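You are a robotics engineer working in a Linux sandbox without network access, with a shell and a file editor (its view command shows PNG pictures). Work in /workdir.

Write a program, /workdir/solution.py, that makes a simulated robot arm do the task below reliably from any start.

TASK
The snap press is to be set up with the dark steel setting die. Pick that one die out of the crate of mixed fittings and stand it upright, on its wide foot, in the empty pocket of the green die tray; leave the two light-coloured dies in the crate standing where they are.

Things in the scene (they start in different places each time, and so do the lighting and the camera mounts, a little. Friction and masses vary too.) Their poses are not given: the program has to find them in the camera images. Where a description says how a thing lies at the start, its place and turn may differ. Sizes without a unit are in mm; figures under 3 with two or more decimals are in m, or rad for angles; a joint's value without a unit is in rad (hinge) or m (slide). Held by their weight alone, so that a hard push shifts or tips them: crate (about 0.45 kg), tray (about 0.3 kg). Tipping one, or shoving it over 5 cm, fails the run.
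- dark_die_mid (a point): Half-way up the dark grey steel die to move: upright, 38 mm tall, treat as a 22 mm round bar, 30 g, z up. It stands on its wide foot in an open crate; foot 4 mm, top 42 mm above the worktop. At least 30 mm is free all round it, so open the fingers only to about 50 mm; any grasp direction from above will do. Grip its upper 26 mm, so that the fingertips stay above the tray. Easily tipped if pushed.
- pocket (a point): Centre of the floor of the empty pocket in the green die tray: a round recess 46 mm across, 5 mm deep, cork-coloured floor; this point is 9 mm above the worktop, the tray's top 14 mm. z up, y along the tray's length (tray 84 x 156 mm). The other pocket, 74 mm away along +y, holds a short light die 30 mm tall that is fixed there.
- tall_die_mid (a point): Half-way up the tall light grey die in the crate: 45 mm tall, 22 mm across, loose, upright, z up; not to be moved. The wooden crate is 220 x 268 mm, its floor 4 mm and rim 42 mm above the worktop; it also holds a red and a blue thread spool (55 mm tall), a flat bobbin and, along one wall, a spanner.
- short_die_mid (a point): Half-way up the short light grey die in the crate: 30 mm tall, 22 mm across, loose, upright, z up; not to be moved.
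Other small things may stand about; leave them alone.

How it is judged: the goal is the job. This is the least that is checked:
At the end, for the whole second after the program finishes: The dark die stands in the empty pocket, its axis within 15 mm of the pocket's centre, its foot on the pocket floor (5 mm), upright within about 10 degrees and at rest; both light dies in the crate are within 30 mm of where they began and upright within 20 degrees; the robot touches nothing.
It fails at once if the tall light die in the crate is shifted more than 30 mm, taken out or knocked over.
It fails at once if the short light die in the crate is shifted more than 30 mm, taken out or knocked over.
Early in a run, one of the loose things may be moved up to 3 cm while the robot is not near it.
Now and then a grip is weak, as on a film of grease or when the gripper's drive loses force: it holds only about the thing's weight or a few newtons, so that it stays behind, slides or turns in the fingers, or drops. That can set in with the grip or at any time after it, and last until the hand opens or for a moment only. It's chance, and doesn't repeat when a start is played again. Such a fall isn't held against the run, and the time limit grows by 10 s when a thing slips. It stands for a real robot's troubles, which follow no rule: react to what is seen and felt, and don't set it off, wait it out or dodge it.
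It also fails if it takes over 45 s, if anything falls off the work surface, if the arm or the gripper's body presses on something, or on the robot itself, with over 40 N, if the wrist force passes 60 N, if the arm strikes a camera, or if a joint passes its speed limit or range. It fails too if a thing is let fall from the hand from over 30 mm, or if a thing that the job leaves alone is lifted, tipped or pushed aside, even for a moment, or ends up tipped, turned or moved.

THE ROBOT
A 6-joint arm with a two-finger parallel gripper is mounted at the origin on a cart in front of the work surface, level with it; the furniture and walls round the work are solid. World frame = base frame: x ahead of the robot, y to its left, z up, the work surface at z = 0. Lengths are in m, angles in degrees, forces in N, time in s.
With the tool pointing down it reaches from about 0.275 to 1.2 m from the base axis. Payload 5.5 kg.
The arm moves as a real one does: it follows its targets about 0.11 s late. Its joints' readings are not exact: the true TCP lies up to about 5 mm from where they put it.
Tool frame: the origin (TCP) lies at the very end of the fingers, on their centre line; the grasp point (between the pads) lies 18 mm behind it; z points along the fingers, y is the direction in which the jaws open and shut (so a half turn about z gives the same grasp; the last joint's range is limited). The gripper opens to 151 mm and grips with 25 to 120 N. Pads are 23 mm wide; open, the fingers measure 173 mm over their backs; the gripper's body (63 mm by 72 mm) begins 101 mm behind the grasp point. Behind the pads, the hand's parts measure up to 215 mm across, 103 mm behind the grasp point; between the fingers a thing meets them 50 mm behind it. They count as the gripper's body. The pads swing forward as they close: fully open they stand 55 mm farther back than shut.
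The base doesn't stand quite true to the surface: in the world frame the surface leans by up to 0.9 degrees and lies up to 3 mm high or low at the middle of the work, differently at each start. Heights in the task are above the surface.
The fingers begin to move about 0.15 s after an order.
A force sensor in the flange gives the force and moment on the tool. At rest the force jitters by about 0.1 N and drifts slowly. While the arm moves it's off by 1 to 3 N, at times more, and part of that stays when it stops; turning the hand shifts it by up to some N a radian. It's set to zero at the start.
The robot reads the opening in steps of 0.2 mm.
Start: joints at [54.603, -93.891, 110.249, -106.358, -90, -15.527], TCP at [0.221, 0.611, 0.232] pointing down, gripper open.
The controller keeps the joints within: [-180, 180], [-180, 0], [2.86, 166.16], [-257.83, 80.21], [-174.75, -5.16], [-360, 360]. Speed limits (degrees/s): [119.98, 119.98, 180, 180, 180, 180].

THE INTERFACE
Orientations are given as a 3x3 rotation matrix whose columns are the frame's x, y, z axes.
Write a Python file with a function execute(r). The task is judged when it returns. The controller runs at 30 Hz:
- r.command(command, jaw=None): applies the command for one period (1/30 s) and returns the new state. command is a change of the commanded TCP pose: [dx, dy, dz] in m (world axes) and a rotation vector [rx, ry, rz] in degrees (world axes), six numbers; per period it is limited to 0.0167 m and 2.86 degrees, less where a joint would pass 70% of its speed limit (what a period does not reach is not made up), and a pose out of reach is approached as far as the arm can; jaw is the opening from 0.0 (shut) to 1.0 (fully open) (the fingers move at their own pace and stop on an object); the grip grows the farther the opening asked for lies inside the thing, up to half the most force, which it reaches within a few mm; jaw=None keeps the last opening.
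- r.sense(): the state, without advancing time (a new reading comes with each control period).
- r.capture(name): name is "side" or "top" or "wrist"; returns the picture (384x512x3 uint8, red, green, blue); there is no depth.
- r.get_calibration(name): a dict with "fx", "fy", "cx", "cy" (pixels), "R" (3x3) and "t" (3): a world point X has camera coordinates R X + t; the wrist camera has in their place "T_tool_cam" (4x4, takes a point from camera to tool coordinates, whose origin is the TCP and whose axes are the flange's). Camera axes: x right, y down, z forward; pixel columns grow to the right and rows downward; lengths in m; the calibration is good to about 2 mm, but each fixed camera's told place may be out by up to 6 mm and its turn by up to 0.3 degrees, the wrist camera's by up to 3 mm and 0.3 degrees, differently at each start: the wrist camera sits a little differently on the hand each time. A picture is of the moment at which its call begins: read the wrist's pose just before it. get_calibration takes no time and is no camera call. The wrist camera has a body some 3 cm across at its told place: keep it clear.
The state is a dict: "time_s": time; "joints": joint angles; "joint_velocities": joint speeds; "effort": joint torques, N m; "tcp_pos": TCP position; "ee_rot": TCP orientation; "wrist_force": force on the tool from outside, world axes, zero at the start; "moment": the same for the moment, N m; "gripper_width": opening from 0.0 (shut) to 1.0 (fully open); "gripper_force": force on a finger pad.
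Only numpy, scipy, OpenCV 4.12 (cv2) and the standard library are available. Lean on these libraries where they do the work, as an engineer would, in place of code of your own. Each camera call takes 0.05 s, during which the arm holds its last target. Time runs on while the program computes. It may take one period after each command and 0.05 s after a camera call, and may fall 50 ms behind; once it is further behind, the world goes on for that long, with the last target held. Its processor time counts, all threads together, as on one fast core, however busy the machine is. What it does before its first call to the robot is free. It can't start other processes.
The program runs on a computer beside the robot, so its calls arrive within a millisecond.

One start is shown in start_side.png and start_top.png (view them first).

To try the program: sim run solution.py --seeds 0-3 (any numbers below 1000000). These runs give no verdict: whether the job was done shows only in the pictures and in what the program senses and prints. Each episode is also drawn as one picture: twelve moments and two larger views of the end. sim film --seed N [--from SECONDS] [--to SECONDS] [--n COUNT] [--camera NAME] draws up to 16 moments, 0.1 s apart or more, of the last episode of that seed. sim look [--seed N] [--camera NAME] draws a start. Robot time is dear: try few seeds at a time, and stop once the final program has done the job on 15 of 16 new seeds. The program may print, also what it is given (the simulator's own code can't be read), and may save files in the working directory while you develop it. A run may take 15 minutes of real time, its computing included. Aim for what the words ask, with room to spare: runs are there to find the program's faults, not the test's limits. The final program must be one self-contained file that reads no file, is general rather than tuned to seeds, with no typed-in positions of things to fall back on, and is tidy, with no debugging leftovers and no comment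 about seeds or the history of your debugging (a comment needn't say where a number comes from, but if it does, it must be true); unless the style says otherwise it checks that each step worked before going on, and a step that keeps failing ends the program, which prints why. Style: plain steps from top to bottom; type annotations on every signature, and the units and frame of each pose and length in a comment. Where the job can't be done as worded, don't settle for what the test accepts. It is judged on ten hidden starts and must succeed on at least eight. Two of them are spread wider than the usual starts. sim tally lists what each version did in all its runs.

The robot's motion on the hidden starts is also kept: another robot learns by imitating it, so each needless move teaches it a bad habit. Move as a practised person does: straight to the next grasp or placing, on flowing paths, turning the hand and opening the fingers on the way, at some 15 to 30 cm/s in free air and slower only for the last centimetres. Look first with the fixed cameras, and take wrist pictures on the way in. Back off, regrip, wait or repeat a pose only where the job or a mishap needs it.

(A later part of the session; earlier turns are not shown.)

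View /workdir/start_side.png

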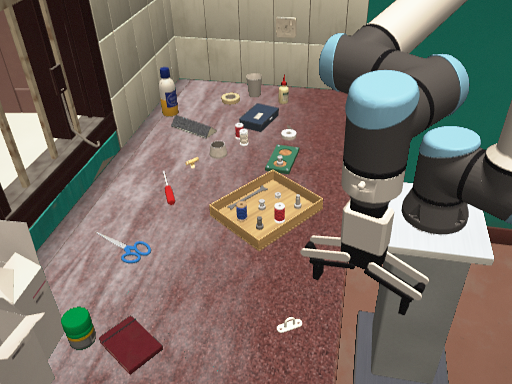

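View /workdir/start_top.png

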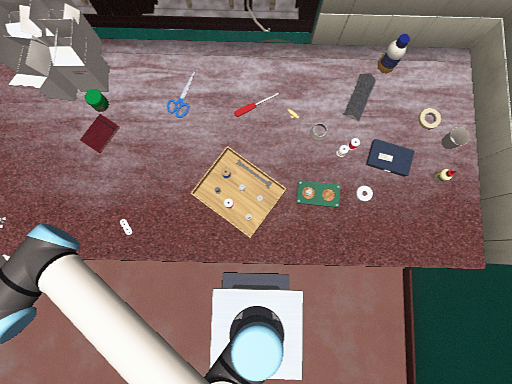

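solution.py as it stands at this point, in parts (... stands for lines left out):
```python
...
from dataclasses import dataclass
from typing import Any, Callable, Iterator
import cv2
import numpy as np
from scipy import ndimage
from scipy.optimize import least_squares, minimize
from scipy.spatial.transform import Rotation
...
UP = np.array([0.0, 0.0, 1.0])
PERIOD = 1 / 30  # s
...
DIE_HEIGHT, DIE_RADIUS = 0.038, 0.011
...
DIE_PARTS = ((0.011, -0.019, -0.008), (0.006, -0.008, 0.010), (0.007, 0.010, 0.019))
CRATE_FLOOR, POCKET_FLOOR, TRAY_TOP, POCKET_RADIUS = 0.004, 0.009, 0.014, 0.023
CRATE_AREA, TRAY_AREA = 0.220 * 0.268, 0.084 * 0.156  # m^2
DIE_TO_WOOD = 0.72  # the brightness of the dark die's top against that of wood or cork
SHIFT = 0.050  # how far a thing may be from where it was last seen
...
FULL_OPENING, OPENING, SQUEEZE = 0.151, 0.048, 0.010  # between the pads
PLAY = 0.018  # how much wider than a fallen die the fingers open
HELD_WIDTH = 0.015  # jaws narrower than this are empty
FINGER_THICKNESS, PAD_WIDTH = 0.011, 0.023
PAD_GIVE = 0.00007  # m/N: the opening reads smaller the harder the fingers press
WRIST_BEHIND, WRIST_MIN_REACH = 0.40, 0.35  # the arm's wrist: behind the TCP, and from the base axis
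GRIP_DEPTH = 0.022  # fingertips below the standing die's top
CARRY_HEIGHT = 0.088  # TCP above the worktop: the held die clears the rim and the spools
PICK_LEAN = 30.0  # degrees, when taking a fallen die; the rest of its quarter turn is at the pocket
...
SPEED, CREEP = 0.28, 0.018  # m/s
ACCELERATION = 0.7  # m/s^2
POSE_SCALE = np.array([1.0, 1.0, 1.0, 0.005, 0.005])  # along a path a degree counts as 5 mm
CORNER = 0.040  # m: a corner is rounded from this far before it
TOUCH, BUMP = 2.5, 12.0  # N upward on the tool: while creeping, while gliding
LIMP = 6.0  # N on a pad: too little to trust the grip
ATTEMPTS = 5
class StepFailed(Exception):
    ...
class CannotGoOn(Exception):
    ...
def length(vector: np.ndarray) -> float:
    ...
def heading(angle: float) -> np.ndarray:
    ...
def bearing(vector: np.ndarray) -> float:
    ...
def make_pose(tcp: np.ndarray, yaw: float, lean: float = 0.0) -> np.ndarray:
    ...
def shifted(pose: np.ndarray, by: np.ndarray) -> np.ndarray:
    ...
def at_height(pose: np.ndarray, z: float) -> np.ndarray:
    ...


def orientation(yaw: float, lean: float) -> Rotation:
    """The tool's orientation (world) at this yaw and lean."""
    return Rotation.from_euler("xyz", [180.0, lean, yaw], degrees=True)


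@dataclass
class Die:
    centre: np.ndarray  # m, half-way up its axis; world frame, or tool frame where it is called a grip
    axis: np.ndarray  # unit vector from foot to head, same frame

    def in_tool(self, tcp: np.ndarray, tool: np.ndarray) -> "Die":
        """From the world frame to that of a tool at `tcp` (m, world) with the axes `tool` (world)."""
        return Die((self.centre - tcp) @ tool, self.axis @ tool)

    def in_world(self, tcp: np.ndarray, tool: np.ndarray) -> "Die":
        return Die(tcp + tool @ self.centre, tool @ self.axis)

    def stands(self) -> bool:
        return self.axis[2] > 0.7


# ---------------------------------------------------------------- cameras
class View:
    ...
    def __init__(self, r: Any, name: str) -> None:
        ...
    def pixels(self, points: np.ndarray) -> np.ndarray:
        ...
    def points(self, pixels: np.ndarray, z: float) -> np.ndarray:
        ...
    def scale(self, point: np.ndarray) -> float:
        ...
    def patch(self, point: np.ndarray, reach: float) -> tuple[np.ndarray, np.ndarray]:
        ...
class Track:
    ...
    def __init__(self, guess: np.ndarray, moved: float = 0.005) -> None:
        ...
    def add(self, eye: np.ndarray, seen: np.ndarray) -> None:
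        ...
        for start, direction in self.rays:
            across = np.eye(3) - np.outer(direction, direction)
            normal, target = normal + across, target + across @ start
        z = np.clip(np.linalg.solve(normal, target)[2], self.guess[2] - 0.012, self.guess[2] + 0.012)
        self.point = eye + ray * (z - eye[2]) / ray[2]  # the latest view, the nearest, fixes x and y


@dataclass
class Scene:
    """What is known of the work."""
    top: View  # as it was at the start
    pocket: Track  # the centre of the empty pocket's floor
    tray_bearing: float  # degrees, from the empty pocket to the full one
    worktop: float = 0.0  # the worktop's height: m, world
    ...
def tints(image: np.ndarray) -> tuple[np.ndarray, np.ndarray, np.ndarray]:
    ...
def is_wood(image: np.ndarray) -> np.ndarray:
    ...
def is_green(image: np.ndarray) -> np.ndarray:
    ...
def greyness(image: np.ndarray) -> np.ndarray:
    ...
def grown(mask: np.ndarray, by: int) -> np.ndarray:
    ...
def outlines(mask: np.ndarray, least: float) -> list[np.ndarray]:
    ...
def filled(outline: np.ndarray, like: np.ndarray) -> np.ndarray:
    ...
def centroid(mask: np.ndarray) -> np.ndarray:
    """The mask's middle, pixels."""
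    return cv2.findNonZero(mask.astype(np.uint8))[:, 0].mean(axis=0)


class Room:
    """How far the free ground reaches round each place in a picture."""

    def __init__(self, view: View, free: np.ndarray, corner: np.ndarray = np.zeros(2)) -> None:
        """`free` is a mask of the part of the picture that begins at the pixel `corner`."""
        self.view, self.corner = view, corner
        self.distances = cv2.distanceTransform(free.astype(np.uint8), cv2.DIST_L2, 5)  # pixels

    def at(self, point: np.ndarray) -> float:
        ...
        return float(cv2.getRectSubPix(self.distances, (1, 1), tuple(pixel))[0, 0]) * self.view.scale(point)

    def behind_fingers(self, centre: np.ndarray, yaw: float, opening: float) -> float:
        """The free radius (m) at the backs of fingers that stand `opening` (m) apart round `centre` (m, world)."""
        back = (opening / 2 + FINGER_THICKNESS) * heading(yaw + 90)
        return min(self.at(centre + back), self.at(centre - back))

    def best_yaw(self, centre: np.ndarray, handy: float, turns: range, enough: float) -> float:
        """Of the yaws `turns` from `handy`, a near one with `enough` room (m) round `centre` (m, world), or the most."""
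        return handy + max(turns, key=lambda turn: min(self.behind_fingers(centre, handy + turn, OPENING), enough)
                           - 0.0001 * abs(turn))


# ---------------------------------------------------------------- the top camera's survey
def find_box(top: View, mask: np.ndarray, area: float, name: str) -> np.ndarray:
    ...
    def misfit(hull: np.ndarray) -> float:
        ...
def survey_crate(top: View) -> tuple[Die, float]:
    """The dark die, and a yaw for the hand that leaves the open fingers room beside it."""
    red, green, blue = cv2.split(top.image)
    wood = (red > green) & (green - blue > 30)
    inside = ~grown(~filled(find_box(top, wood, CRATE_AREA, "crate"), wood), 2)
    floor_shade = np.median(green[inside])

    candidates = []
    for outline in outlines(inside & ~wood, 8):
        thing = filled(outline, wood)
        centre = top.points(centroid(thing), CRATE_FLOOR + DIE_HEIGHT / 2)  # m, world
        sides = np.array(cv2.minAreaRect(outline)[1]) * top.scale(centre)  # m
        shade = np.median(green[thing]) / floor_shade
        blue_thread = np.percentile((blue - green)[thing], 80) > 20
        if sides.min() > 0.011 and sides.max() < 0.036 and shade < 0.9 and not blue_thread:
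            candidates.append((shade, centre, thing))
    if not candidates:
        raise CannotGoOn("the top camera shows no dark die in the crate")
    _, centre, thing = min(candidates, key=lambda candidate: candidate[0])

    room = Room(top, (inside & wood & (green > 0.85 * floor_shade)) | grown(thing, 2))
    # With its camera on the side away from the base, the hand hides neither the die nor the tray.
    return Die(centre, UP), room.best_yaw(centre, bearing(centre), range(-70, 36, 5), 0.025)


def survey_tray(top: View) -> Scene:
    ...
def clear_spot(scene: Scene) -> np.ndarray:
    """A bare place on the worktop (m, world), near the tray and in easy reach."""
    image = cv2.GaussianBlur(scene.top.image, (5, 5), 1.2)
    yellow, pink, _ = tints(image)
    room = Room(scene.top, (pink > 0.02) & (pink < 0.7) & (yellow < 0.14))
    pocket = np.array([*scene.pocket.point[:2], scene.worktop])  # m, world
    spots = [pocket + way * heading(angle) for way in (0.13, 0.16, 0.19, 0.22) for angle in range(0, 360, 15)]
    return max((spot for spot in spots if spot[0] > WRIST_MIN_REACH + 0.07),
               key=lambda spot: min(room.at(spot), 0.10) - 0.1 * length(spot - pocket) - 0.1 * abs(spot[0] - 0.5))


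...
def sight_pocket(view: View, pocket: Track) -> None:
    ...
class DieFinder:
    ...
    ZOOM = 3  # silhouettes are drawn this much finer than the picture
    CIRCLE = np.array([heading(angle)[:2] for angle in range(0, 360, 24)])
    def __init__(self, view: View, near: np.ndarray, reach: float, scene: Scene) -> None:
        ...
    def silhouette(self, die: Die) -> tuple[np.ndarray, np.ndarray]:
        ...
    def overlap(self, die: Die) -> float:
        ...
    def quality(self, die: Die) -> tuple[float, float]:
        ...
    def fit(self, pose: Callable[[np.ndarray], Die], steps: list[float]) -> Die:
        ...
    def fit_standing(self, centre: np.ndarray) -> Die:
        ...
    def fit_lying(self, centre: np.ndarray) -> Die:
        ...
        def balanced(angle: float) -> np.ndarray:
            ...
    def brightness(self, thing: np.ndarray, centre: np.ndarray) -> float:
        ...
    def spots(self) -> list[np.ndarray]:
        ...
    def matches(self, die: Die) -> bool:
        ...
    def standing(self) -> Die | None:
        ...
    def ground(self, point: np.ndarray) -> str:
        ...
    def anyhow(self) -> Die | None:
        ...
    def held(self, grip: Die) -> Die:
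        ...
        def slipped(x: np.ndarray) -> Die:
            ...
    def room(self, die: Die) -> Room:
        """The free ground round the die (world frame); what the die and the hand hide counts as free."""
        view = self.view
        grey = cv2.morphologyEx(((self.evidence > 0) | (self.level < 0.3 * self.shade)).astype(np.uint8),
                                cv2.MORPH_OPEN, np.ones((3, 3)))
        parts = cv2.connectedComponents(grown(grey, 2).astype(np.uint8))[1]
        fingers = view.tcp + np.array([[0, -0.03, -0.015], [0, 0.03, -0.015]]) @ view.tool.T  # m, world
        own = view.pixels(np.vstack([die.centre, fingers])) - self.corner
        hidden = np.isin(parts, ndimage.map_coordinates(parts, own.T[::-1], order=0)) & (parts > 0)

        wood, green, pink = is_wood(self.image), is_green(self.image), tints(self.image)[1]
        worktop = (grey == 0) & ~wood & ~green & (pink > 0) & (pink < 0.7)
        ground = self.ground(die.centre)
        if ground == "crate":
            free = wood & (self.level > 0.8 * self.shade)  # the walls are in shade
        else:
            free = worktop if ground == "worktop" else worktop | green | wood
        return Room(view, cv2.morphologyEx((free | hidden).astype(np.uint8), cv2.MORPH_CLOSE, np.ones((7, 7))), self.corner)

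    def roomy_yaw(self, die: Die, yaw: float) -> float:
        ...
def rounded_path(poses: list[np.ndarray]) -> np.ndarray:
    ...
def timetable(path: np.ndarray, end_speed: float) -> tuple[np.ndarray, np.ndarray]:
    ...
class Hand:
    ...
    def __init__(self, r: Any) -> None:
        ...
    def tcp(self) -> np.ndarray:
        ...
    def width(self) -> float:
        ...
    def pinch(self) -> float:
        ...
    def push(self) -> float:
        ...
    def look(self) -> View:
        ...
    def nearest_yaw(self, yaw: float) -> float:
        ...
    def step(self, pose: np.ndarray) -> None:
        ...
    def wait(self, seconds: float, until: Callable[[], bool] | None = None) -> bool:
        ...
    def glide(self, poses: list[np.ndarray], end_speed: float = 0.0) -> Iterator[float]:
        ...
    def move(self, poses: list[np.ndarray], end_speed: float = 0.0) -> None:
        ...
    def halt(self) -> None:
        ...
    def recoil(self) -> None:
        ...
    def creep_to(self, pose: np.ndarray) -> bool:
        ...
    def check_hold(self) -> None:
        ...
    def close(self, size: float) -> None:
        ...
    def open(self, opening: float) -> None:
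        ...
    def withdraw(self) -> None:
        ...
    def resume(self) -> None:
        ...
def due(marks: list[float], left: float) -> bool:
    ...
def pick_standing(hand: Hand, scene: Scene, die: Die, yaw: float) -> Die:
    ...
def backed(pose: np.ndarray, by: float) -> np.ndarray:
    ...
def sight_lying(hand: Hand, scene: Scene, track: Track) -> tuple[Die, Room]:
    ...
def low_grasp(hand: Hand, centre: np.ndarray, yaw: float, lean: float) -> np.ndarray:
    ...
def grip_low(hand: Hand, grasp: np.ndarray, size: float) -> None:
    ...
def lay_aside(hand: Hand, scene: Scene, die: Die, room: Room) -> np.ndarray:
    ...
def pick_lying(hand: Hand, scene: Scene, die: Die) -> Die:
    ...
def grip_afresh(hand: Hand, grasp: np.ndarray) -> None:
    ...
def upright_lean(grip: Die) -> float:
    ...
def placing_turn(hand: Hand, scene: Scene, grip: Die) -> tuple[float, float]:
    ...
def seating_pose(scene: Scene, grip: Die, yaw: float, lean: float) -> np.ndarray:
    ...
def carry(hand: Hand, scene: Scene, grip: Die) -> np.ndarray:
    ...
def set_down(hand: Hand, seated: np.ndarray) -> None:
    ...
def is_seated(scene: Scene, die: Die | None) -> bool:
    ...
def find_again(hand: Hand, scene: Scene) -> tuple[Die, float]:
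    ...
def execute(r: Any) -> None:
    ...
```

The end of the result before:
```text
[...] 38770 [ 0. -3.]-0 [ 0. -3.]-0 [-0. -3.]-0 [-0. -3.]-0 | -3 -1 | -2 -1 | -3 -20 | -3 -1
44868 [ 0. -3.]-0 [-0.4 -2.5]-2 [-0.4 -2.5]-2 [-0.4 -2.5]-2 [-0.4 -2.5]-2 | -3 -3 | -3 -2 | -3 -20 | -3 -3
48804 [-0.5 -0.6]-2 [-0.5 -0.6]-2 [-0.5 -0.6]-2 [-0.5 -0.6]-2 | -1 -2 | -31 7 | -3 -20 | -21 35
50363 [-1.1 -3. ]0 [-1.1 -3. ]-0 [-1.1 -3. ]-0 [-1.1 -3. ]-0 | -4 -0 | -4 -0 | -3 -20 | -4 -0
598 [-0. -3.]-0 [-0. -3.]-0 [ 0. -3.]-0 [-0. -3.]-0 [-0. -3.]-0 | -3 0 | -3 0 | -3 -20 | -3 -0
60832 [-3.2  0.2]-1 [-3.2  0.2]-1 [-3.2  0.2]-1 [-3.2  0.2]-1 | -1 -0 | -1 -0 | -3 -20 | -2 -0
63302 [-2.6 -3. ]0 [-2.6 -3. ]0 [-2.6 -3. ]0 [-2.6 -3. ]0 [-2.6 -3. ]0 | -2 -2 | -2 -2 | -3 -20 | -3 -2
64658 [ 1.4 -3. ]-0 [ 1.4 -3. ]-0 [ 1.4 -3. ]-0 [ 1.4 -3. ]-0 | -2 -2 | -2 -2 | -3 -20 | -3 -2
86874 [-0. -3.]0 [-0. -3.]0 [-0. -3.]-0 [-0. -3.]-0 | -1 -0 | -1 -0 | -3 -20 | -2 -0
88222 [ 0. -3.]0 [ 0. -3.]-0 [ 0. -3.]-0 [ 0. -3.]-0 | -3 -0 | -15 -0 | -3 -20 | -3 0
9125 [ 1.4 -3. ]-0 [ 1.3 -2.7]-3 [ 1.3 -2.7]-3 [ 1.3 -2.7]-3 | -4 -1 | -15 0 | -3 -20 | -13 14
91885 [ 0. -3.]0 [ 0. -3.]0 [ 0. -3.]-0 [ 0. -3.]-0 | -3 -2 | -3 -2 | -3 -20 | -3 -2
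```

```bash
cd /workdir; sed -i 's/range(-70, 36, 5), 0.025/range(-70, 36, 5), 0.018/' solution.py; wc -l solution.py; awk 'length>120{print FILENAME":"NR": "length}' solution.py; python3 -m pyflakes solution.py 2>&1 | head; sed -n '1,62p' solution.py; sed -n '/^class Hand/,$p' solution.py
```

```text
924 solution.py
solution.py:258: 121
solution.py:498: 124
solution.py:622: 124
solution.py:827: 126
solution.py:864: 121
"""Take the dark setting die out of the crate and stand it in the empty pocket of the green tray.

Lengths are in m and angles in degrees. Points and directions are in the world (base) frame unless a
comment names another; pixels are (column, row).

A hand pose is five numbers: the TCP's x, y, z (m, world); the yaw (degrees from world x to the hand's
camera side); and the lean (degrees from upright, the hand's body tipping towards its camera side).
The jaws thus always open and shut along a level line.
"""
from dataclasses import dataclass
from typing import Any, Callable, Iterator

import cv2
import numpy as np
from scipy import ndimage
from scipy.optimize import least_squares, minimize
from scipy.spatial.transform import Rotation

cv2.setNumThreads(1)

UP = np.array([0.0, 0.0, 1.0])
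PERIOD = 1 / 30  # s

# The things: m; heights are above the worktop.
DIE_HEIGHT, DIE_RADIUS = 0.038, 0.011
# The die's foot, shank and head: radius, and from where to where along its axis (0 at its centre).
DIE_PARTS = ((0.011, -0.019, -0.008), (0.006, -0.008, 0.010), (0.007, 0.010, 0.019))
CRATE_FLOOR, POCKET_FLOOR, TRAY_TOP, POCKET_RADIUS = 0.004, 0.009, 0.014, 0.023
CRATE_AREA, TRAY_AREA = 0.220 * 0.268, 0.084 * 0.156  # m^2
DIE_TO_WOOD = 0.72  # the brightness of the dark die's top against that of wood or cork
SHIFT = 0.050  # how far a thing may be from where it was last seen

# The hand: m.
FULL_OPENING, OPENING, SQUEEZE = 0.151, 0.048, 0.010  # between the pads
PLAY = 0.018  # how much wider than a fallen die the fingers open
HELD_WIDTH = 0.015  # jaws narrower than this are empty
FINGER_THICKNESS, PAD_WIDTH = 0.011, 0.023
PAD_GIVE = 0.00007  # m/N: the opening reads smaller the harder the fingers press
WRIST_BEHIND, WRIST_MIN_REACH = 0.40, 0.35  # the arm's wrist: behind the TCP, and from the base axis
GRIP_DEPTH = 0.022  # fingertips below the standing die's top
CARRY_HEIGHT = 0.088  # TCP above the worktop: the held die clears the rim and the spools
PICK_LEAN = 30.0  # degrees, when taking a fallen die; the rest of its quarter turn is at the pocket

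# The motion.
SPEED, CREEP = 0.28, 0.018  # m/s
ACCELERATION = 0.7  # m/s^2
POSE_SCALE = np.array([1.0, 1.0, 1.0, 0.005, 0.005])  # along a path a degree counts as 5 mm
CORNER = 0.040  # m: a corner is rounded from this far before it
TOUCH, BUMP = 2.5, 12.0  # N upward on the tool: while creeping, while gliding
LIMP = 6.0  # N on a pad: too little to trust the grip

ATTEMPTS = 5


class StepFailed(Exception):
    """A step did not work and may be tried again; the message says why."""


class CannotGoOn(Exception):
    """The job has to end here; the message says why."""


class Hand:
    """Keeps the commanded pose and opening, and moves them smoothly."""

    def __init__(self, r: Any) -> None:
        self.r = r
        state = r.sense()
        self.rotation = Rotation.from_matrix(state["ee_rot"])  # as commanded, world
        self.pose = make_pose(state["tcp_pos"], bearing(self.rotation.as_matrix()[:, 0]))  # as commanded
        self.last_step = np.zeros(5)  # the pose's change in the last period
        self.opening = state["gripper_width"] * FULL_OPENING  # m, as commanded
        self.correction = np.zeros(3)  # m, world: by how much the path under way is to be shifted

    def tcp(self) -> np.ndarray:
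        """The measured TCP: m, world."""
        return np.array(self.r.sense()["tcp_pos"])

    def width(self) -> float:
        """The measured opening, m."""
        return self.r.sense()["gripper_width"] * FULL_OPENING

    def pinch(self) -> float:
        """The force on a pad, N."""
        return self.r.sense()["gripper_force"]

    def push(self) -> float:
        """The upward force on the tool, N."""
        return self.r.sense()["wrist_force"][2]

    def look(self) -> View:
        return View(self.r, "wrist")

    def nearest_yaw(self, yaw: float) -> float:
        """The same yaw give or take whole turns, nearest the present one within the last joint's range."""
        same = [angle for angle in yaw % 360 + np.array([-360.0, 0.0]) if abs(angle) < 270]
        return min(same, key=lambda angle: abs(angle - self.pose[3]))

    def step(self, pose: np.ndarray) -> None:
        rotation = orientation(*pose[3:])
        turn = (rotation * self.rotation.inv()).as_rotvec(degrees=True)
        self.r.command([*(pose - self.pose)[:3], *turn], self.opening / FULL_OPENING)
        self.pose, self.rotation, self.last_step = pose, rotation, pose - self.pose

    def wait(self, seconds: float, until: Callable[[], bool] | None = None) -> bool:
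        """Hold still for `seconds`, or `until` something is so; tells whether it came to be."""
        for _ in range(round(seconds / PERIOD)):
            self.step(self.pose)
            if until and until():
                return True
        return False

    def glide(self, poses: list[np.ndarray], end_speed: float = 0.0) -> Iterator[float]:
        """Pass through `poses`, ending at `end_speed` (m/s); yields the way left (m) after each period."""
        path = rounded_path([self.pose, *poses])
        along, times = timetable(path, end_speed)
        self.correction, eased, shift = np.zeros(3), np.zeros(3), np.zeros(3)  # m, world
        for now in np.linspace(0, times[-1], int(np.ceil(times[-1] / PERIOD)) + 1)[1:]:
            way = np.interp(now, times, along)
            eased += 0.35 * (self.correction - eased)
            shift += 0.35 * (eased - shift)
            self.step(shifted(np.array([np.interp(way, along, column) for column in path.T]), shift))
            yield along[-1] - way

    def move(self, poses: list[np.ndarray], end_speed: float = 0.0) -> None:
        for _ in self.glide(poses, end_speed):
            pass

    def halt(self) -> None:
        """Brake to a stop."""
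        step = self.last_step
        for share in (0.75, 0.5, 0.25, 0.0):
            self.step(self.pose + share * step)

    def recoil(self) -> None:
        """Take the load off after a bump, by drawing the target back up past the hand."""
        self.step(at_height(self.pose, self.tcp()[2] + 0.004))
        self.last_step = np.zeros(5)

    def creep_to(self, pose: np.ndarray) -> bool:
        """Sink slowly towards `pose` and stop on touching something; tells whether it touched."""
        pushes = [self.push()]
        for target in np.linspace(self.pose, pose, int(length((pose - self.pose) * POSE_SCALE) / (CREEP * PERIOD)) + 2)[1:]:
            self.step(target)
            self.check_hold()
            if self.push() - np.median(pushes) > TOUCH:
                self.step(at_height(self.pose, self.tcp()[2]))
                return True
            pushes.append(self.push())
        return False

    def check_hold(self) -> None:
        if self.width() < HELD_WIDTH:
            raise StepFailed("the die slipped out of the fingers")

    def close(self, size: float) -> None:
        """Grip, and check that what is in the fingers is `size` (m) wide."""
        self.opening = SQUEEZE
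        for _ in range(round(0.8 / PERIOD)):
            before = self.width()  # m
            self.step(self.pose)
            if self.pinch() > 40 or size + 0.002 > self.width() > before - 0.0003:
                break
        gripped = self.width() + PAD_GIVE * self.pinch()  # m
        if abs(gripped - size) > 0.003:
            raise StepFailed(f"the fingers closed on {gripped * 1000:.0f} mm, not on the die alone")

    def open(self, opening: float) -> None:
        """Start to open to `opening` (m), and wait until the pads are well clear of what they held."""
        clear = min(self.width() + 0.013, opening - 0.002)  # m
        self.opening = opening
        if not self.wait(1.0, lambda: self.width() > clear):
            raise CannotGoOn("the fingers do not open")

    def withdraw(self) -> None:
        """Draw the open fingers back along their length, and up to about the carrying height."""
        if abs(self.pose[4]) < 10:
            self.move([shifted(self.pose, 0.065 * UP)])
        else:
            back = shifted(self.pose, self.rotation.apply([0, 0, -0.05]))
            self.move([back, at_height(back, self.pose[2] + 0.075)])

    def resume(self) -> None:
        """Come to rest, and go on from where the arm really is, in case it could not follow."""
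        self.halt()
        self.wait(0.6, lambda: length(self.r.sense()["joint_velocities"]) < 1.0)
        if length(self.tcp() - self.pose[:3]) > 0.003:
            self.pose = make_pose(self.tcp(), *self.pose[3:])
            self.rotation = Rotation.from_matrix(self.r.sense()["ee_rot"])


def due(marks: list[float], left: float) -> bool:
    """Whether the way `left` (m) has passed any of the `marks` (m); those it has passed are struck out."""
    passed = any(left <= mark for mark in marks)
    marks[:] = [mark for mark in marks if mark < left]
    return passed


# ---------------------------------------------------------------- the steps

def pick_standing(hand: Hand, scene: Scene, die: Die, yaw: float) -> Die:
    """Swoop onto the standing die, aiming by wrist pictures on the way, and grip it; returns the grip."""
    track = Track(die.centre)
    grasp = make_pose(die.centre + (DIE_HEIGHT / 2 - GRIP_DEPTH) * UP, yaw)
    above = at_height(grasp, np.clip(hand.pose[2], grasp[2] + 0.065, grasp[2] + 0.090))
    marks = [0.32, 0.22, 0.13, 0.07]  # m of the way left, at which pictures are taken
    hand.opening = OPENING
    free_push = hand.push()  # N
    for left in hand.glide([above, grasp]):
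        if due(marks, left):
            finder = DieFinder(hand.look(), np.array([*die.centre[:2], track.point[2]]), SHIFT, scene)
            seen, aim, scene.shade = finder.standing(), track.point, finder.shade
            if seen:
                track.add(finder.view.eye, seen.centre)
                hand.correction = track.point - die.centre
            if not marks and (not track.rays or length(track.point - aim) > 0.010):
                raise StepFailed("the die is not standing where it was expected")
            if not marks and seen and finder.roomy_yaw(seen, yaw) != yaw:
                raise StepFailed("something is in the fingers' way")
            free_push = hand.push()
        elif not marks and hand.push() - free_push > BUMP:
            hand.recoil()
            raise StepFailed("the fingers came down on something")
    hand.close(2 * DIE_RADIUS)
    scene.worktop += hand.correction[2]
    return Die(track.point, UP).in_tool(hand.pose[:3], hand.rotation.as_matrix())


def backed(pose: np.ndarray, by: float) -> np.ndarray:
    """The pose drawn back along the fingers by so many m."""
    return shifted(pose, orientation(*pose[3:]).apply([0, 0, -by]))


def sight_lying(hand: Hand, scene: Scene, track: Track) -> tuple[Die, Room]:
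    """Take a closer look at the fallen die, adding it to the track of its centre; returns it and the room round it."""
    finder = DieFinder(hand.look(), track.point, SHIFT, scene)
    fits = (finder.fit_lying(finder.view.points(spot, track.point[2])) for spot in finder.spots())
    seen = next(filter(finder.matches, fits), None)
    if seen is None:
        raise StepFailed("the fallen die is not lying where it was expected")
    track.add(finder.view.eye, seen.centre)
    return Die(track.point, seen.axis), finder.room(seen)


def low_grasp(hand: Hand, centre: np.ndarray, yaw: float, lean: float) -> np.ndarray:
    """The pose round a fallen die at `centre` (m, world) with the fingertips' lowest corner at the ground."""
    corner_drop = PAD_WIDTH / 2 * np.sin(np.radians(lean))  # m below the TCP
    return make_pose(centre + (corner_drop - DIE_RADIUS) * UP, hand.nearest_yaw(yaw), lean)


def grip_low(hand: Hand, grasp: np.ndarray, size: float) -> None:
    """Go in along the fingers to the pose `grasp`, feeling for the ground, and close on `size` (m)."""
    hand.opening = size + PLAY
    free_push = hand.push()  # N
    for left in hand.glide([backed(grasp, 0.085), backed(grasp, 0.008)], CREEP):
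        if left > 0.055:
            free_push = hand.push()
        elif hand.push() - free_push > BUMP:
            hand.recoil()
            raise StepFailed("the fingers came down on something")
    if hand.creep_to(grasp):
        hand.move([backed(hand.pose, 0.004)])  # the pads swing forward as they close
    hand.close(size)


def lay_aside(hand: Hand, scene: Scene, die: Die, room: Room) -> np.ndarray:
    """Take a cramped fallen die from straight above and lay it on a bare spot; returns its centre (m, world)."""
    across = heading(bearing(die.axis) + 90)
    options = [(die.centre, bearing(die.axis), 2 * DIE_RADIUS)]  # grasp centre (m, world), yaw, size (m)
    options += [(die.centre + side * across, bearing(across), DIE_HEIGHT) for side in (-0.006, 0.006)]  # by its ends
    centre, yaw, size = max(options, key=lambda o: min(room.behind_fingers(o[0], o[1], o[2] + PLAY), 0.015))
    if room.behind_fingers(centre, yaw, size + PLAY) < 0.003:
        raise CannotGoOn("the fallen die lies too close to other things to be gripped")
    yaw = hand.pose[3] + (yaw - hand.pose[3] + 90) % 180 - 90  # a half turn gives the same grasp
    grip_low(hand, low_grasp(hand, centre, yaw, 0.0), size)

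    spot = clear_spot(scene)  # m, world
    off_outward = (bearing(die.axis) - bearing(spot) + 180) % 360 - 180  # degrees
    turn = np.clip(off_outward, -90, 90) - off_outward  # degrees: the head must not point at the base
    down = make_pose(spot, hand.nearest_yaw(hand.pose[3] + turn))
    level = scene.worktop + CARRY_HEIGHT  # m, world
    for _ in hand.glide([at_height(hand.pose, level), at_height(down, level), shifted(down, 0.014 * UP)], CREEP):
        hand.check_hold()
    hand.creep_to(shifted(down, -0.008 * UP))
    hand.open(size + PLAY)
    hand.withdraw()
    return spot + DIE_RADIUS * UP


def pick_lying(hand: Hand, scene: Scene, die: Die) -> Die:
    """Grip the fallen die by its middle, with the hand leaning over its head; returns the grip."""
    track = Track(die.centre, moved=0.012)
    die, room = sight_lying(hand, scene, track)
    wrist = die.centre + WRIST_BEHIND * np.sin(np.radians(PICK_LEAN)) * die.axis  # m, world
    cramped = (room.behind_fingers(die.centre, bearing(die.axis), 2 * DIE_RADIUS + PLAY) < 0.003
               or room.at(die.centre + 0.035 * die.axis) < 0.018)
    if cramped or length(wrist[:2]) < WRIST_MIN_REACH:
        track = Track(lay_aside(hand, scene, die, room), moved=0.012)
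        die, _ = sight_lying(hand, scene, track)

    hand.opening = 2 * DIE_RADIUS + PLAY
    hand.move([backed(low_grasp(hand, die.centre, bearing(die.axis), PICK_LEAN), 0.090)])
    die, _ = sight_lying(hand, scene, track)
    grip_low(hand, low_grasp(hand, die.centre + 0.002 * die.axis, bearing(die.axis), PICK_LEAN), 2 * DIE_RADIUS)
    return die.in_tool(hand.pose[:3], hand.rotation.as_matrix())


def grip_afresh(hand: Hand, grasp: np.ndarray) -> None:
    """Put the barely lifted die back where it was taken, at the pose `grasp`, and close on it anew."""
    hand.wait(0.1)
    hand.creep_to(grasp)
    hand.open(2 * DIE_RADIUS + PLAY)
    hand.move([grasp])
    hand.close(2 * DIE_RADIUS)


def upright_lean(grip: Die) -> float:
    """The hand's lean at which the gripped die (tool frame) is upright."""
    return float(np.clip(np.degrees(np.arctan2(-grip.axis[0], -grip.axis[2])), -68.0, 35.0))


def placing_turn(hand: Hand, scene: Scene, grip: Die) -> tuple[float, float]:
    """The yaw and lean at which to set the gripped die (tool frame) down."""
    lean = upright_lean(grip) if abs(upright_lean(grip)) > 8 else 0.0
    if lean < -PICK_LEAN:
        return hand.nearest_yaw(scene.tray_bearing + 120), lean  # leaning away from the base, past the fixed die
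    if scene.pocket.rays:
        return hand.pose[3], lean
    return min(hand.pose[3], bearing(scene.pocket.point - hand.pose[:3]) + 95), lean  # the pocket stays in view


def seating_pose(scene: Scene, grip: Die, yaw: float, lean: float) -> np.ndarray:
    """The pose at which the gripped die (tool frame) stands in the middle of the pocket."""
    centre = scene.pocket.point + DIE_HEIGHT / 2 * UP  # m, world
    return make_pose(centre - orientation(yaw, lean).apply(grip.centre), yaw, lean)


def carry(hand: Hand, scene: Scene, grip: Die) -> np.ndarray:
    """Bring the die to just above the pocket, watching both on the way; returns the pose that seats it."""
    if not scene.pocket.rays:
        scene.pocket = Track(np.array([*scene.pocket.point[:2], scene.worktop + POCKET_FLOOR]))
    grasp, braked = hand.pose, False
    level = scene.worktop + CARRY_HEIGHT  # m, world
    for _ in range(ATTEMPTS):
        yaw, lean = placing_turn(hand, scene, grip)
        seated = planned = seating_pose(scene, grip, yaw, lean)
        marks = [0.27, 0.18, 0.10, 0.05]  # m of the way left, at which pictures are taken
        for left in hand.glide([at_height(hand.pose, level), at_height(planned, level), shifted(planned, 0.006 * UP)], CREEP):
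            hand.check_hold()
            limp = hand.pinch() < LIMP
            if limp and length(hand.tcp() - grasp[:3]) < 0.015:
                print("The grip went limp: gripping afresh.")
                grip_afresh(hand, grasp)
                break
            if limp and left < 0.03:  # it may be sliding down: feel for the floor from here
                hand.halt()
                return seated
            if limp and not braked:  # should it drop, it drops straight and does not roll away
                hand.halt()
                braked = True
                break
            if due(marks, left):
                view = hand.look()
                sight_pocket(view, scene.pocket)
                grip = DieFinder(view, view.tcp, 0.02, scene).held(grip)
                seated = seating_pose(scene, grip, yaw, lean)
                hand.correction, free_push = (seated - planned)[:3], hand.push()  # m, world; N
                if abs(upright_lean(grip) - lean) > 14:  # it has turned in the fingers
                    hand.halt()
                    break
                if not marks and not scene.pocket.rays:  # the hand hides the pocket: look from aside
                    hand.halt()
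                    hand.move([at_height(shifted(hand.pose, -0.05 * heading(yaw)), level + 0.03)])
                    sight_pocket(hand.look(), scene.pocket)
                    break
            elif not marks and hand.push() - free_push > BUMP:
                hand.recoil()
                return seated
        else:
            return seated
    raise CannotGoOn("the die could not be brought over the pocket")


def set_down(hand: Hand, seated: np.ndarray) -> None:
    """Lower the die until it touches (a little past the pose `seated` if the grip is too weak to tell), and leave it."""
    hand.creep_to(shifted(seated, -0.005 * UP))
    hand.open(OPENING)
    hand.withdraw()


def is_seated(scene: Scene, die: Die | None) -> bool:
    """Whether the die (world frame) stands with its whole foot in the pocket."""
    return bool(die and die.stands() and length((die.centre - scene.pocket.point)[:2]) < POCKET_RADIUS - DIE_RADIUS)


def find_again(hand: Hand, scene: Scene) -> tuple[Die, float]:
    """Find the die at rest round the hand; returns it, and a yaw to take it at if it stands."""
    hand.opening = max(hand.opening, OPENING)
    hand.resume()
    yaw = hand.pose[3]
    near = np.array([*hand.pose[:2], scene.worktop + DIE_HEIGHT / 2])  # m, world
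    for ahead, height in ((0.0, CARRY_HEIGHT), (-0.08, 0.17), (0.10, 0.20), (-0.18, 0.22)):  # m from `near`
        lookout = at_height(make_pose(near + ahead * heading(yaw), yaw), scene.worktop + height)
        if length(lookout[:2]) < WRIST_MIN_REACH:
            continue
        if length((lookout - hand.pose) * POSE_SCALE) > 0.025:
            hand.move([at_height(hand.pose, max(hand.pose[2], scene.worktop + CARRY_HEIGHT)), lookout])
        before = None
        for _ in range(12):
            finder = DieFinder(hand.look(), near, 0.45, scene)
            sight_pocket(finder.view, scene.pocket)
            die = finder.anyhow()
            if die is None:
                break
            if before and length(die.centre - before.centre) < 0.002:
                return die, DieFinder(finder.view, die.centre, SHIFT, scene).roomy_yaw(die, yaw)
            before = die
            hand.wait(0.1)
    raise CannotGoOn("the die is nowhere to be seen")


def execute(r: Any) -> None:
    hand = Hand(r)
    try:
        top = View(r, "top")
        die, yaw = survey_crate(top)
        scene = survey_tray(top)
        for _ in range(ATTEMPTS):
            try:
                grip = pick_standing(hand, scene, die, yaw) if die.stands() else pick_lying(hand, scene, die)
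                seated = carry(hand, scene, grip)
                set_down(hand, seated)
                finder = DieFinder(hand.look(), scene.pocket.point + DIE_HEIGHT / 2 * UP, POCKET_RADIUS, scene)
                die = finder.standing()
                if not is_seated(scene, die):
                    raise StepFailed("the die did not end up standing in the pocket")
            except StepFailed as failure:
                print(f"Looking again: {failure}.")
                die, yaw = find_again(hand, scene)
            if is_seated(scene, die):
                print("The dark die stands in the pocket.")
                return
        print(f"Stopped: the die is not in the pocket after {ATTEMPTS} attempts.")
    except CannotGoOn as failure:
        print(f"Stopped: {failure}.")
```

```bash
cd /workdir; python3 - <<'E'
t=open('solution.py').read()
def rep(a,b):
    global t
    assert t.count(a)==1,(t.count(a),a)
    t=t.replace(a,b)
rep("corner: np.ndarray = np.zeros(2))","corner: np.ndarray)")
rep("| grown(thing, 2))","| grown(thing, 2), np.zeros(2))")
rep("(yellow < 0.14))","(yellow < 0.14), np.zeros(2))")
rep('''        return Room(view, cv2.morphologyEx((free | hidden).astype(np.uint8), cv2.MORPH_CLOSE, np.ones((7, 7))), self.corner)''',
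'''        free = cv2.morphologyEx((free | hidden).astype(np.uint8), cv2.MORPH_CLOSE, np.ones((7, 7)))
        return Room(view, free, self.corner)''')
rep('''        for target in np.linspace(self.pose, pose, int(length((pose - self.pose) * POSE_SCALE) / (CREEP * PERIOD)) + 2)[1:]:''',
'''        periods = int(length((pose - self.pose) * POSE_SCALE) / (CREEP * PERIOD)) + 1
        for target in np.linspace(self.pose, pose, periods + 1)[1:]:''')
rep('''        for left in hand.glide([at_height(hand.pose, level), at_height(planned, level), shifted(planned, 0.006 * UP)], CREEP):''',
'''        arch = [at_height(hand.pose, level), at_height(planned, level), shifted(planned, 0.006 * UP)]
        for left in hand.glide(arch, CREEP):''')
rep("Lower the die until it touches (a little past the pose `seated` if the grip is too weak to tell), and leave it.","Lower the die until it touches (just past the pose `seated` if the grip is too weak to tell), and leave it.")
rep("Of the yaws `turns` from `handy`, a near one with `enough` room (m) round `centre` (m, world), or the most.","The yaw, one of `turns` from `handy`, that trades room (up to `enough` m) against turning.")
rep("def best_yaw(self, centre: np.ndarray, handy: float, turns: range, enough: float) -> float:\n        \"\"\"The yaw, one of `turns` from `handy`, that trades room (up to `enough` m) against turning.\"\"\"",
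    "def best_yaw(self, centre: np.ndarray, handy: float, turns: range, enough: float) -> float:\n        \"\"\"The yaw near `handy` that best gives the fingers `enough` room (m) round `centre` (m, world).\"\"\"")
rep("grasp[:3]) < 0.015","grasp[:3]) < 0.020")
rep("back = shifted(self.pose, self.rotation.apply([0, 0, -0.05]))","back = backed(self.pose, 0.05)")
i=t.index("def backed(");j=t.index("def sight_lying");b=t[i:j];t=t[:i]+t[j:]
rep("@dataclass\nclass Die:",b+"@dataclass\nclass Die:")
rep('''    def in_world(self, tcp: np.ndarray, tool: np.ndarray) -> "Die":
''','''    def in_world(self, tcp: np.ndarray, tool: np.ndarray) -> "Die":
        """From the frame of a tool at `tcp` (m, world) with the axes `tool` (world) to the world frame."""
''')
rep('''    def step(self, pose: np.ndarray) -> None:
''','''    def step(self, pose: np.ndarray) -> None:
        """Command the pose for one period."""
''')
rep('''    def move(self, poses: list[np.ndarray], end_speed: float = 0.0) -> None:
        for _ in self.glide(poses, end_speed):''','''    def move(self, poses: list[np.ndarray]) -> None:
        """Pass through `poses` and stop at the last."""
        for _ in self.glide(poses):''')
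rep('''        top = View(r, "top")
''','''        # 1. Find the dark die and the empty pocket from above.
        top = View(r, "top")
''')
rep('''                grip = pick_standing(''','''                # 2. Grip the die.
                grip = pick_standing(''')
rep('''                seated = carry(hand, scene, grip)
''','''                # 3. Carry it to the pocket and set it down.
                seated = carry(hand, scene, grip)
''')
rep('''                finder = DieFinder(hand.look(), scene.pocket''','''                # 4. See that it stands there.
                finder = DieFinder(hand.look(), scene.pocket''')
rep('''                print("The dark die stands in the pocket.")''','''                off_centre = length((die.centre - scene.pocket.point)[:2])  # m
                print(f"The dark die stands in the pocket, {off_centre * 1000:.0f} mm from its centre.")''')
open('solution.py','w').write(t)
E
awk 'length>120{print NR": "length}' solution.py; python3 -m pyflakes solution.py; sim run solution.py --seeds 100-107 | grep -v printed
```

```text
seed 100: ran (9.13 s)
  peaks (forces smoothed over 0.04 s; joint_speed as a share of its limit): {'wrist_N': 18.16, 'joint_speed': 0.24}
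    The dark die stands in the pocket, 0 mm from its centre.
seed 101: ran (9.33 s)
  peaks (forces smoothed over 0.04 s; joint_speed as a share of its limit): {'wrist_N': 16.08, 'joint_speed': 0.33}
    The dark die stands in the pocket, 1 mm from its centre.
seed 102: ran (9.43 s)
  peaks (forces smoothed over 0.04 s; joint_speed as a share of its limit): {'wrist_N': 19.54, 'joint_speed': 0.26}
    The dark die stands in the pocket, 1 mm from its centre.
seed 103: ran (8.9 s)
  peaks (forces smoothed over 0.04 s; joint_speed as a share of its limit): {'wrist_N': 19.09, 'joint_speed': 0.34}
    The dark die stands in the pocket, 1 mm from its centre.
seed 104: ran (9.37 s)
  peaks (forces smoothed over 0.04 s; joint_speed as a share of its limit): {'wrist_N': 16.96, 'joint_speed': 0.33}
    The dark die stands in the pocket, 1 mm from its centre.
seed 105: ran (9.13 s)
  peaks (forces smoothed over 0.04 s; joint_speed as a share of its limit): {'wrist_N': 21.85, 'joint_speed': 0.29}
    The dark die stands in the pocket, 0 mm from its centre.
seed 106: ran (9.27 s)
  peaks (forces smoothed over 0.04 s; joint_speed as a share of its limit): {'wrist_N': 18.48, 'joint_speed': 0.25}
    The dark die stands in the pocket, 0 mm from its centre.
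seed 107: ran (9.2 s)
  peaks (forces smoothed over 0.04 s; joint_speed as a share of its limit): {'wrist_N': 13.71, 'joint_speed': 0.28}
    The dark die stands in the pocket, 1 mm from its centre.
seed 100 drawn, picture: /workdir/pics/film_54_100.png
seed 101 drawn, picture: /workdir/pics/film_54_101.png
seed 102 drawn, picture: /workdir/pics/film_54_102.png
seed 103 drawn, picture: /workdir/pics/film_54_103.png
seed 104 drawn, picture: /workdir/pics/film_54_104.png
seed 105 drawn, picture: /workdir/pics/film_54_105.png
seed 106 drawn, picture: /workdir/pics/film_54_106.png
seed 107 drawn, picture: /workdir/pics/film_54_107.png
8 run
```

```bash
cd /workdir; sim run solution.py --seeds 108-115 | grep -v "printed\|drawn"; python3 - <<'E'
import cv2,glob,numpy as np
for k,rg in enumerate((range(100,108),range(108,116))):
    L=[]
    for s in rg:
        im=cv2.imread(glob.glob(f'pics/film_*_{s}.png')[0]);e=im[675:]
        st=cv2.resize(im[80:190,90:220],(300,254),interpolation=cv2.INTER_CUBIC);en=cv2.resize(im[530:640,990:1120],(300,254),interpolation=cv2.INTER_CUBIC)
        x=np.hstack([e[60:314,150:400],st,en]);cv2.putText(x,str(s),(5,20),0,.7,(0,255,255),2);L.append(x)
    cv2.imwrite(f'pics/end{k}.png',np.vstack([np.hstack(L[i:i+2]) for i in range(0,8,2)]))
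E
```

View /workdir/pics/end0.png

View /workdir/pics/end1.png

```text
seed 108: ran (9.5 s)
  peaks (forces smoothed over 0.04 s; joint_speed as a share of its limit): {'wrist_N': 21.15, 'joint_speed': 0.27}
    The dark die stands in the pocket, 0 mm from its centre.
seed 109: ran (9.37 s)
  peaks (forces smoothed over 0.04 s; joint_speed as a share of its limit): {'wrist_N': 14.66, 'joint_speed': 0.23}
    The dark die stands in the pocket, 1 mm from its centre.
seed 110: ran (9.47 s)
  peaks (forces smoothed over 0.04 s; joint_speed as a share of its limit): {'wrist_N': 23.91, 'joint_speed': 0.31}
    The dark die stands in the pocket, 1 mm from its centre.
seed 111: ran (10.28 s)
  peaks (forces smoothed over 0.04 s; joint_speed as a share of its limit): {'wrist_N': 16.85, 'joint_speed': 0.27}
    The dark die stands in the pocket, 1 mm from its centre.
seed 112: ran (9.2 s)
  peaks (forces smoothed over 0.04 s; joint_speed as a share of its limit): {'wrist_N': 22.02, 'joint_speed': 0.25}
    The dark die stands in the pocket, 2 mm from its centre.
seed 113: ran (10.83 s)
  peaks (forces smoothed over 0.04 s; joint_speed as a share of its limit): {'wrist_N': 18.79, 'joint_speed': 0.29}
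    The grip went limp: gripping afresh.
    The dark die stands in the pocket, 2 mm from its centre.
seed 114: ran (8.87 s)
  peaks (forces smoothed over 0.04 s; joint_speed as a share of its limit): {'wrist_N': 18.78, 'joint_speed': 0.35}
    The dark die stands in the pocket, 1 mm from its centre.
seed 115: ran (9.37 s)
  peaks (forces smoothed over 0.04 s; joint_speed as a share of its limit): {'wrist_N': 22.89, 'joint_speed': 0.33}
    The dark die stands in the pocket, 1 mm from its centre.
8 run
```

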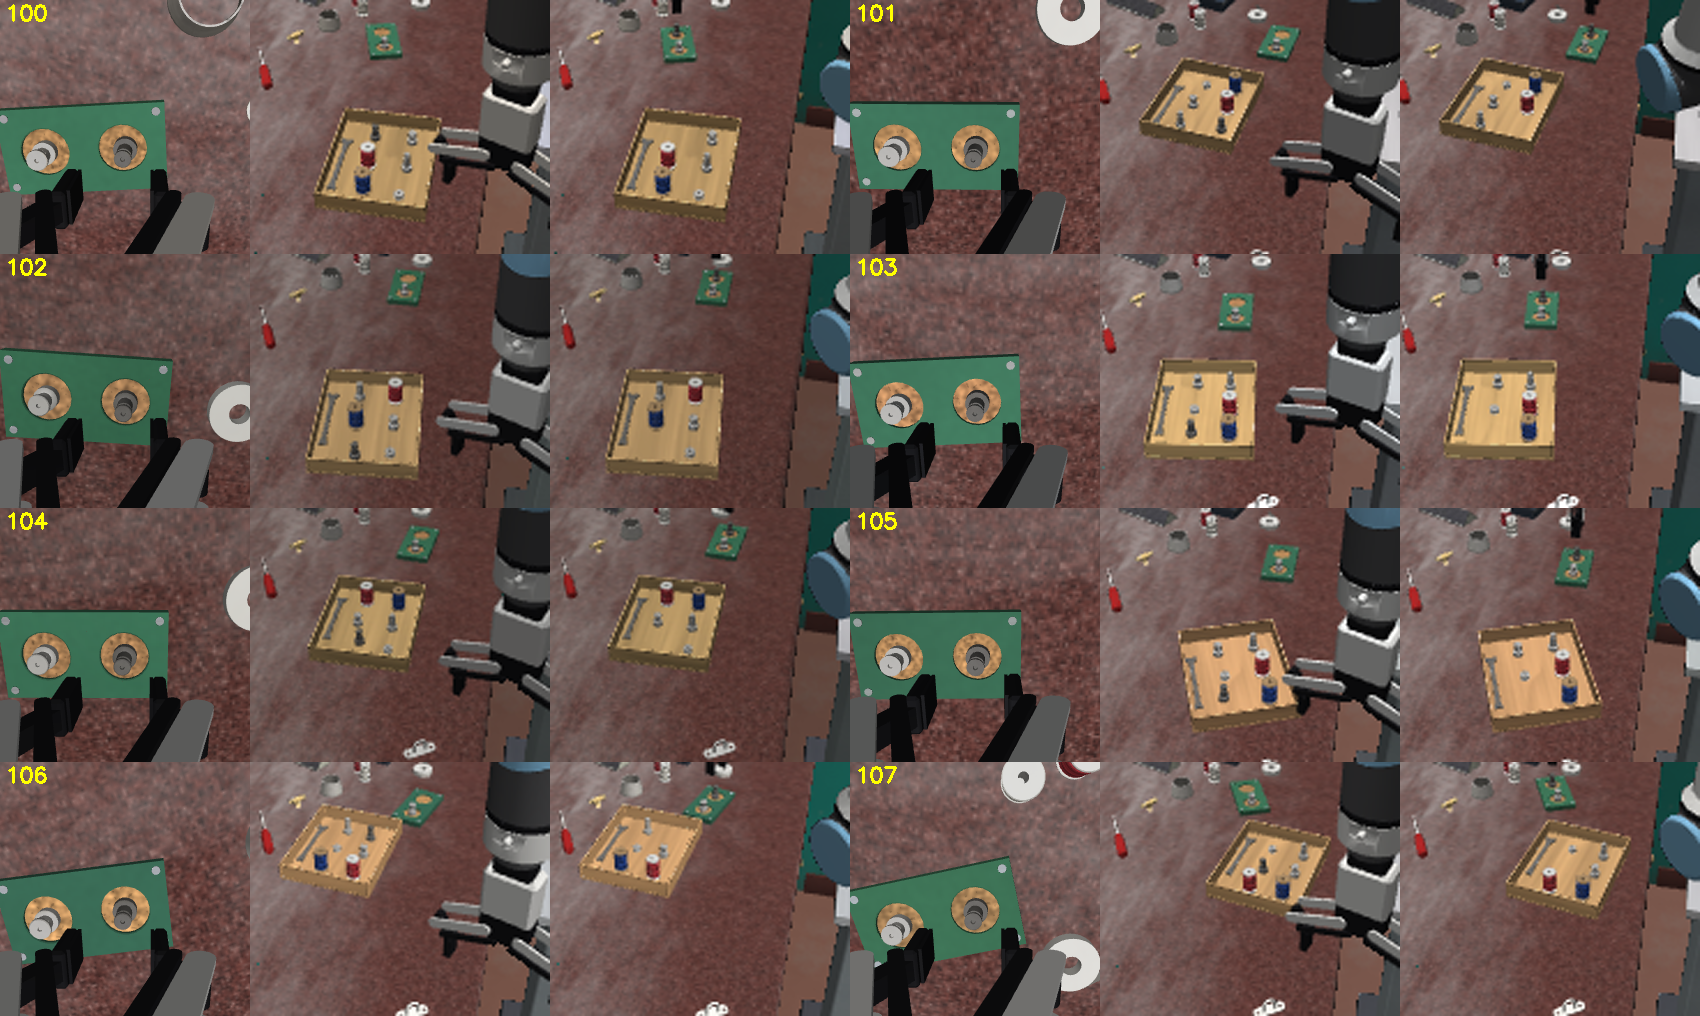

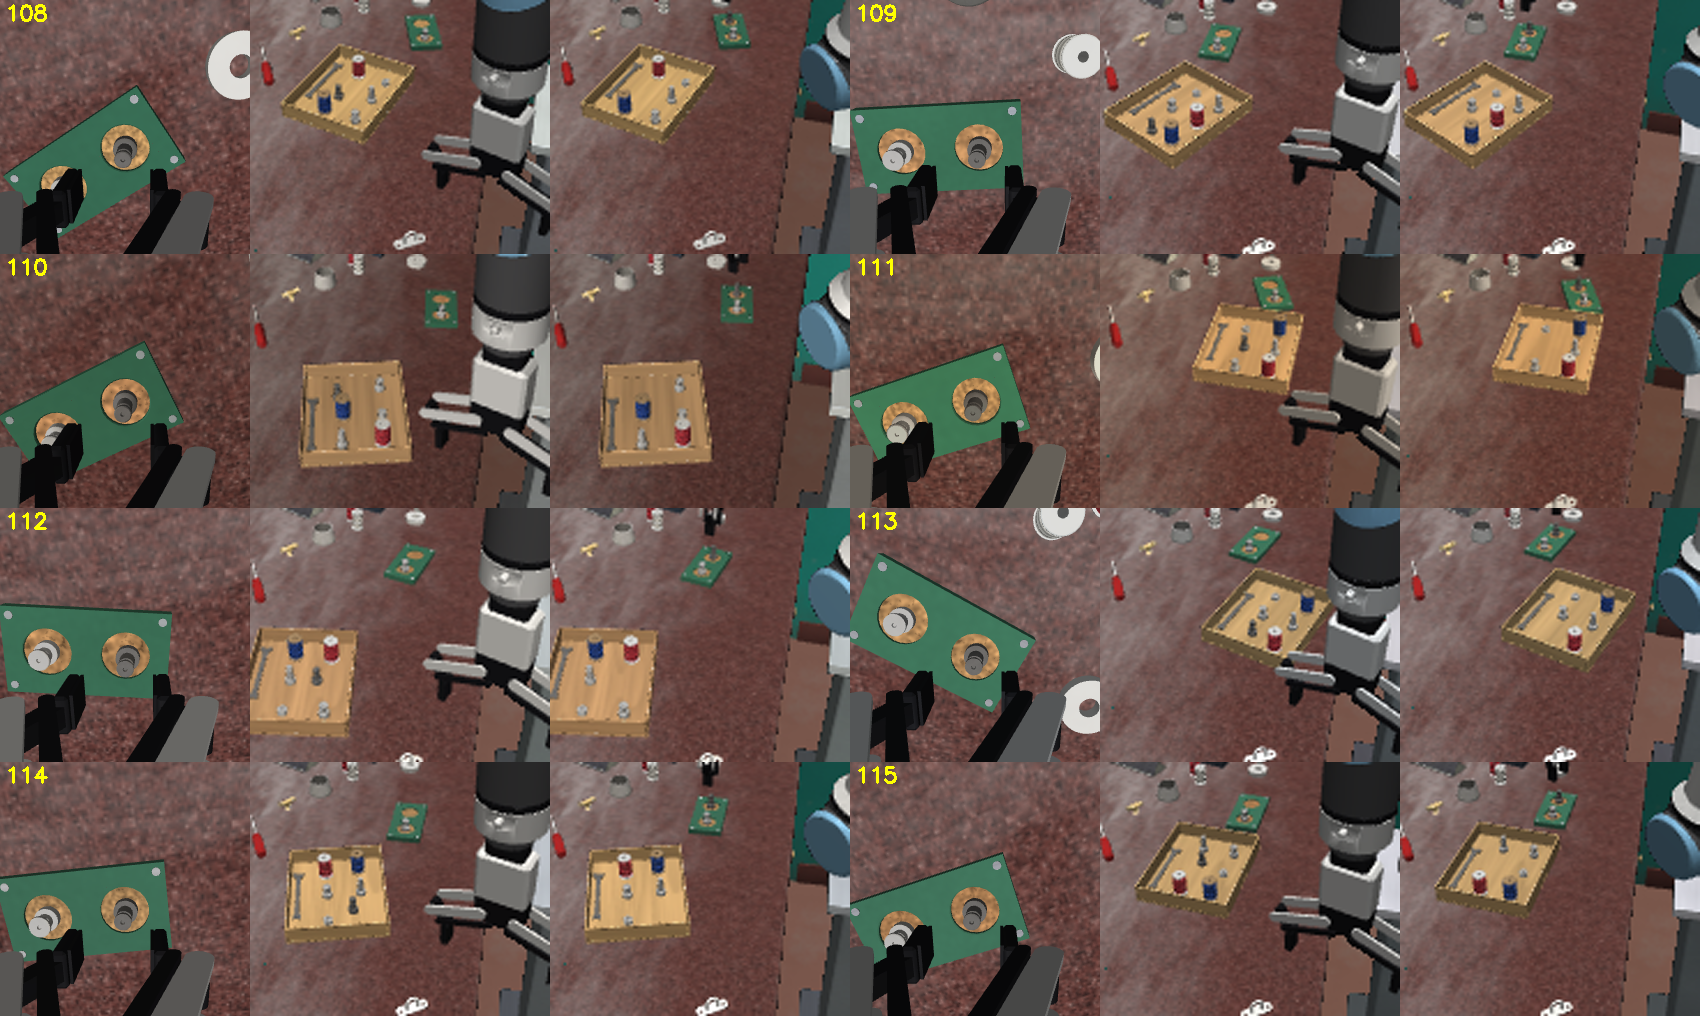

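```bash
cd /workdir; python3 dev/m5.py | tail -7; python3 - <<'E'
import ast
for n in ast.walk(ast.parse(open('/workdir/solution.py').read())):
    if isinstance(n,ast.FunctionDef) and (n.returns is None or any(a.annotation is None and a.arg!='self' for a in n.args.args)):print('unannotated',n.name)
E
grep -n -i "seed\|debug\|pickle" solution.py; sim tally
```

```text
70263 9 0.04 [ 0.7 -0.7  0. ] worktop [10. 53.  2.  0.]
70263 10 0.03 [ 0.7 -0.7  0. ] worktop [14. 47. 15.  4.]
21156 6 None
93587 7 0.03 [1.  0.1 0. ] crate [ 0. 13.  7. 19.]
16953 6 0.03 [0. 0. 1.] crate [15. 35.  4.  8.]
53950 10 0.03 [-0.1  1.   0. ] worktop [10. 50. 23. 20.]
20204 10 0.03 [ 0.4 -0.9  0. ] pocket [ 65. 101.  28.  25.]
version 1, dev/snap.py: 12 runs, on seeds 0-11; peak wrist force 0 N, highest fall 0 mm, largest shift of a thing to be left alone 0 mm
version 2, dev/explore.py: 2 runs, on seeds 0-1; peak wrist force 37 N, highest fall 0 mm, largest shift of a thing to be left alone 0 mm
version 3, dev/run.py: 3 runs, on seeds 0-2; peak wrist force 24 N, highest fall 0 mm, largest shift of a thing to be left alone 0 mm
version 4, dev/run.py: 12 runs, on seeds 2-5,10-17; peak wrist force 19 N, highest fall 0 mm, largest shift of a thing to be left alone 0 mm
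version 5, dev/drop.py: 4 runs, on seeds 6-9; peak wrist force 29 N, highest fall 36 mm, largest shift of a thing to be left alone 0 mm
version 6, dev/drop.py: 10 runs, on seeds 18-23; peak wrist force 22 N, highest fall 42 mm, largest shift of a thing to be left alone 815 mm
version 7, dev/limp.py: 3 runs, on seeds 24-26; peak wrist force 22 N, highest fall 0 mm, largest shift of a thing to be left alone 0 mm
version 8, solution.py as it stands: 16 runs, on seeds 100-115; peak wrist force 24 N, highest fall 0 mm, largest shift of a thing to be left alone 0 mm
```

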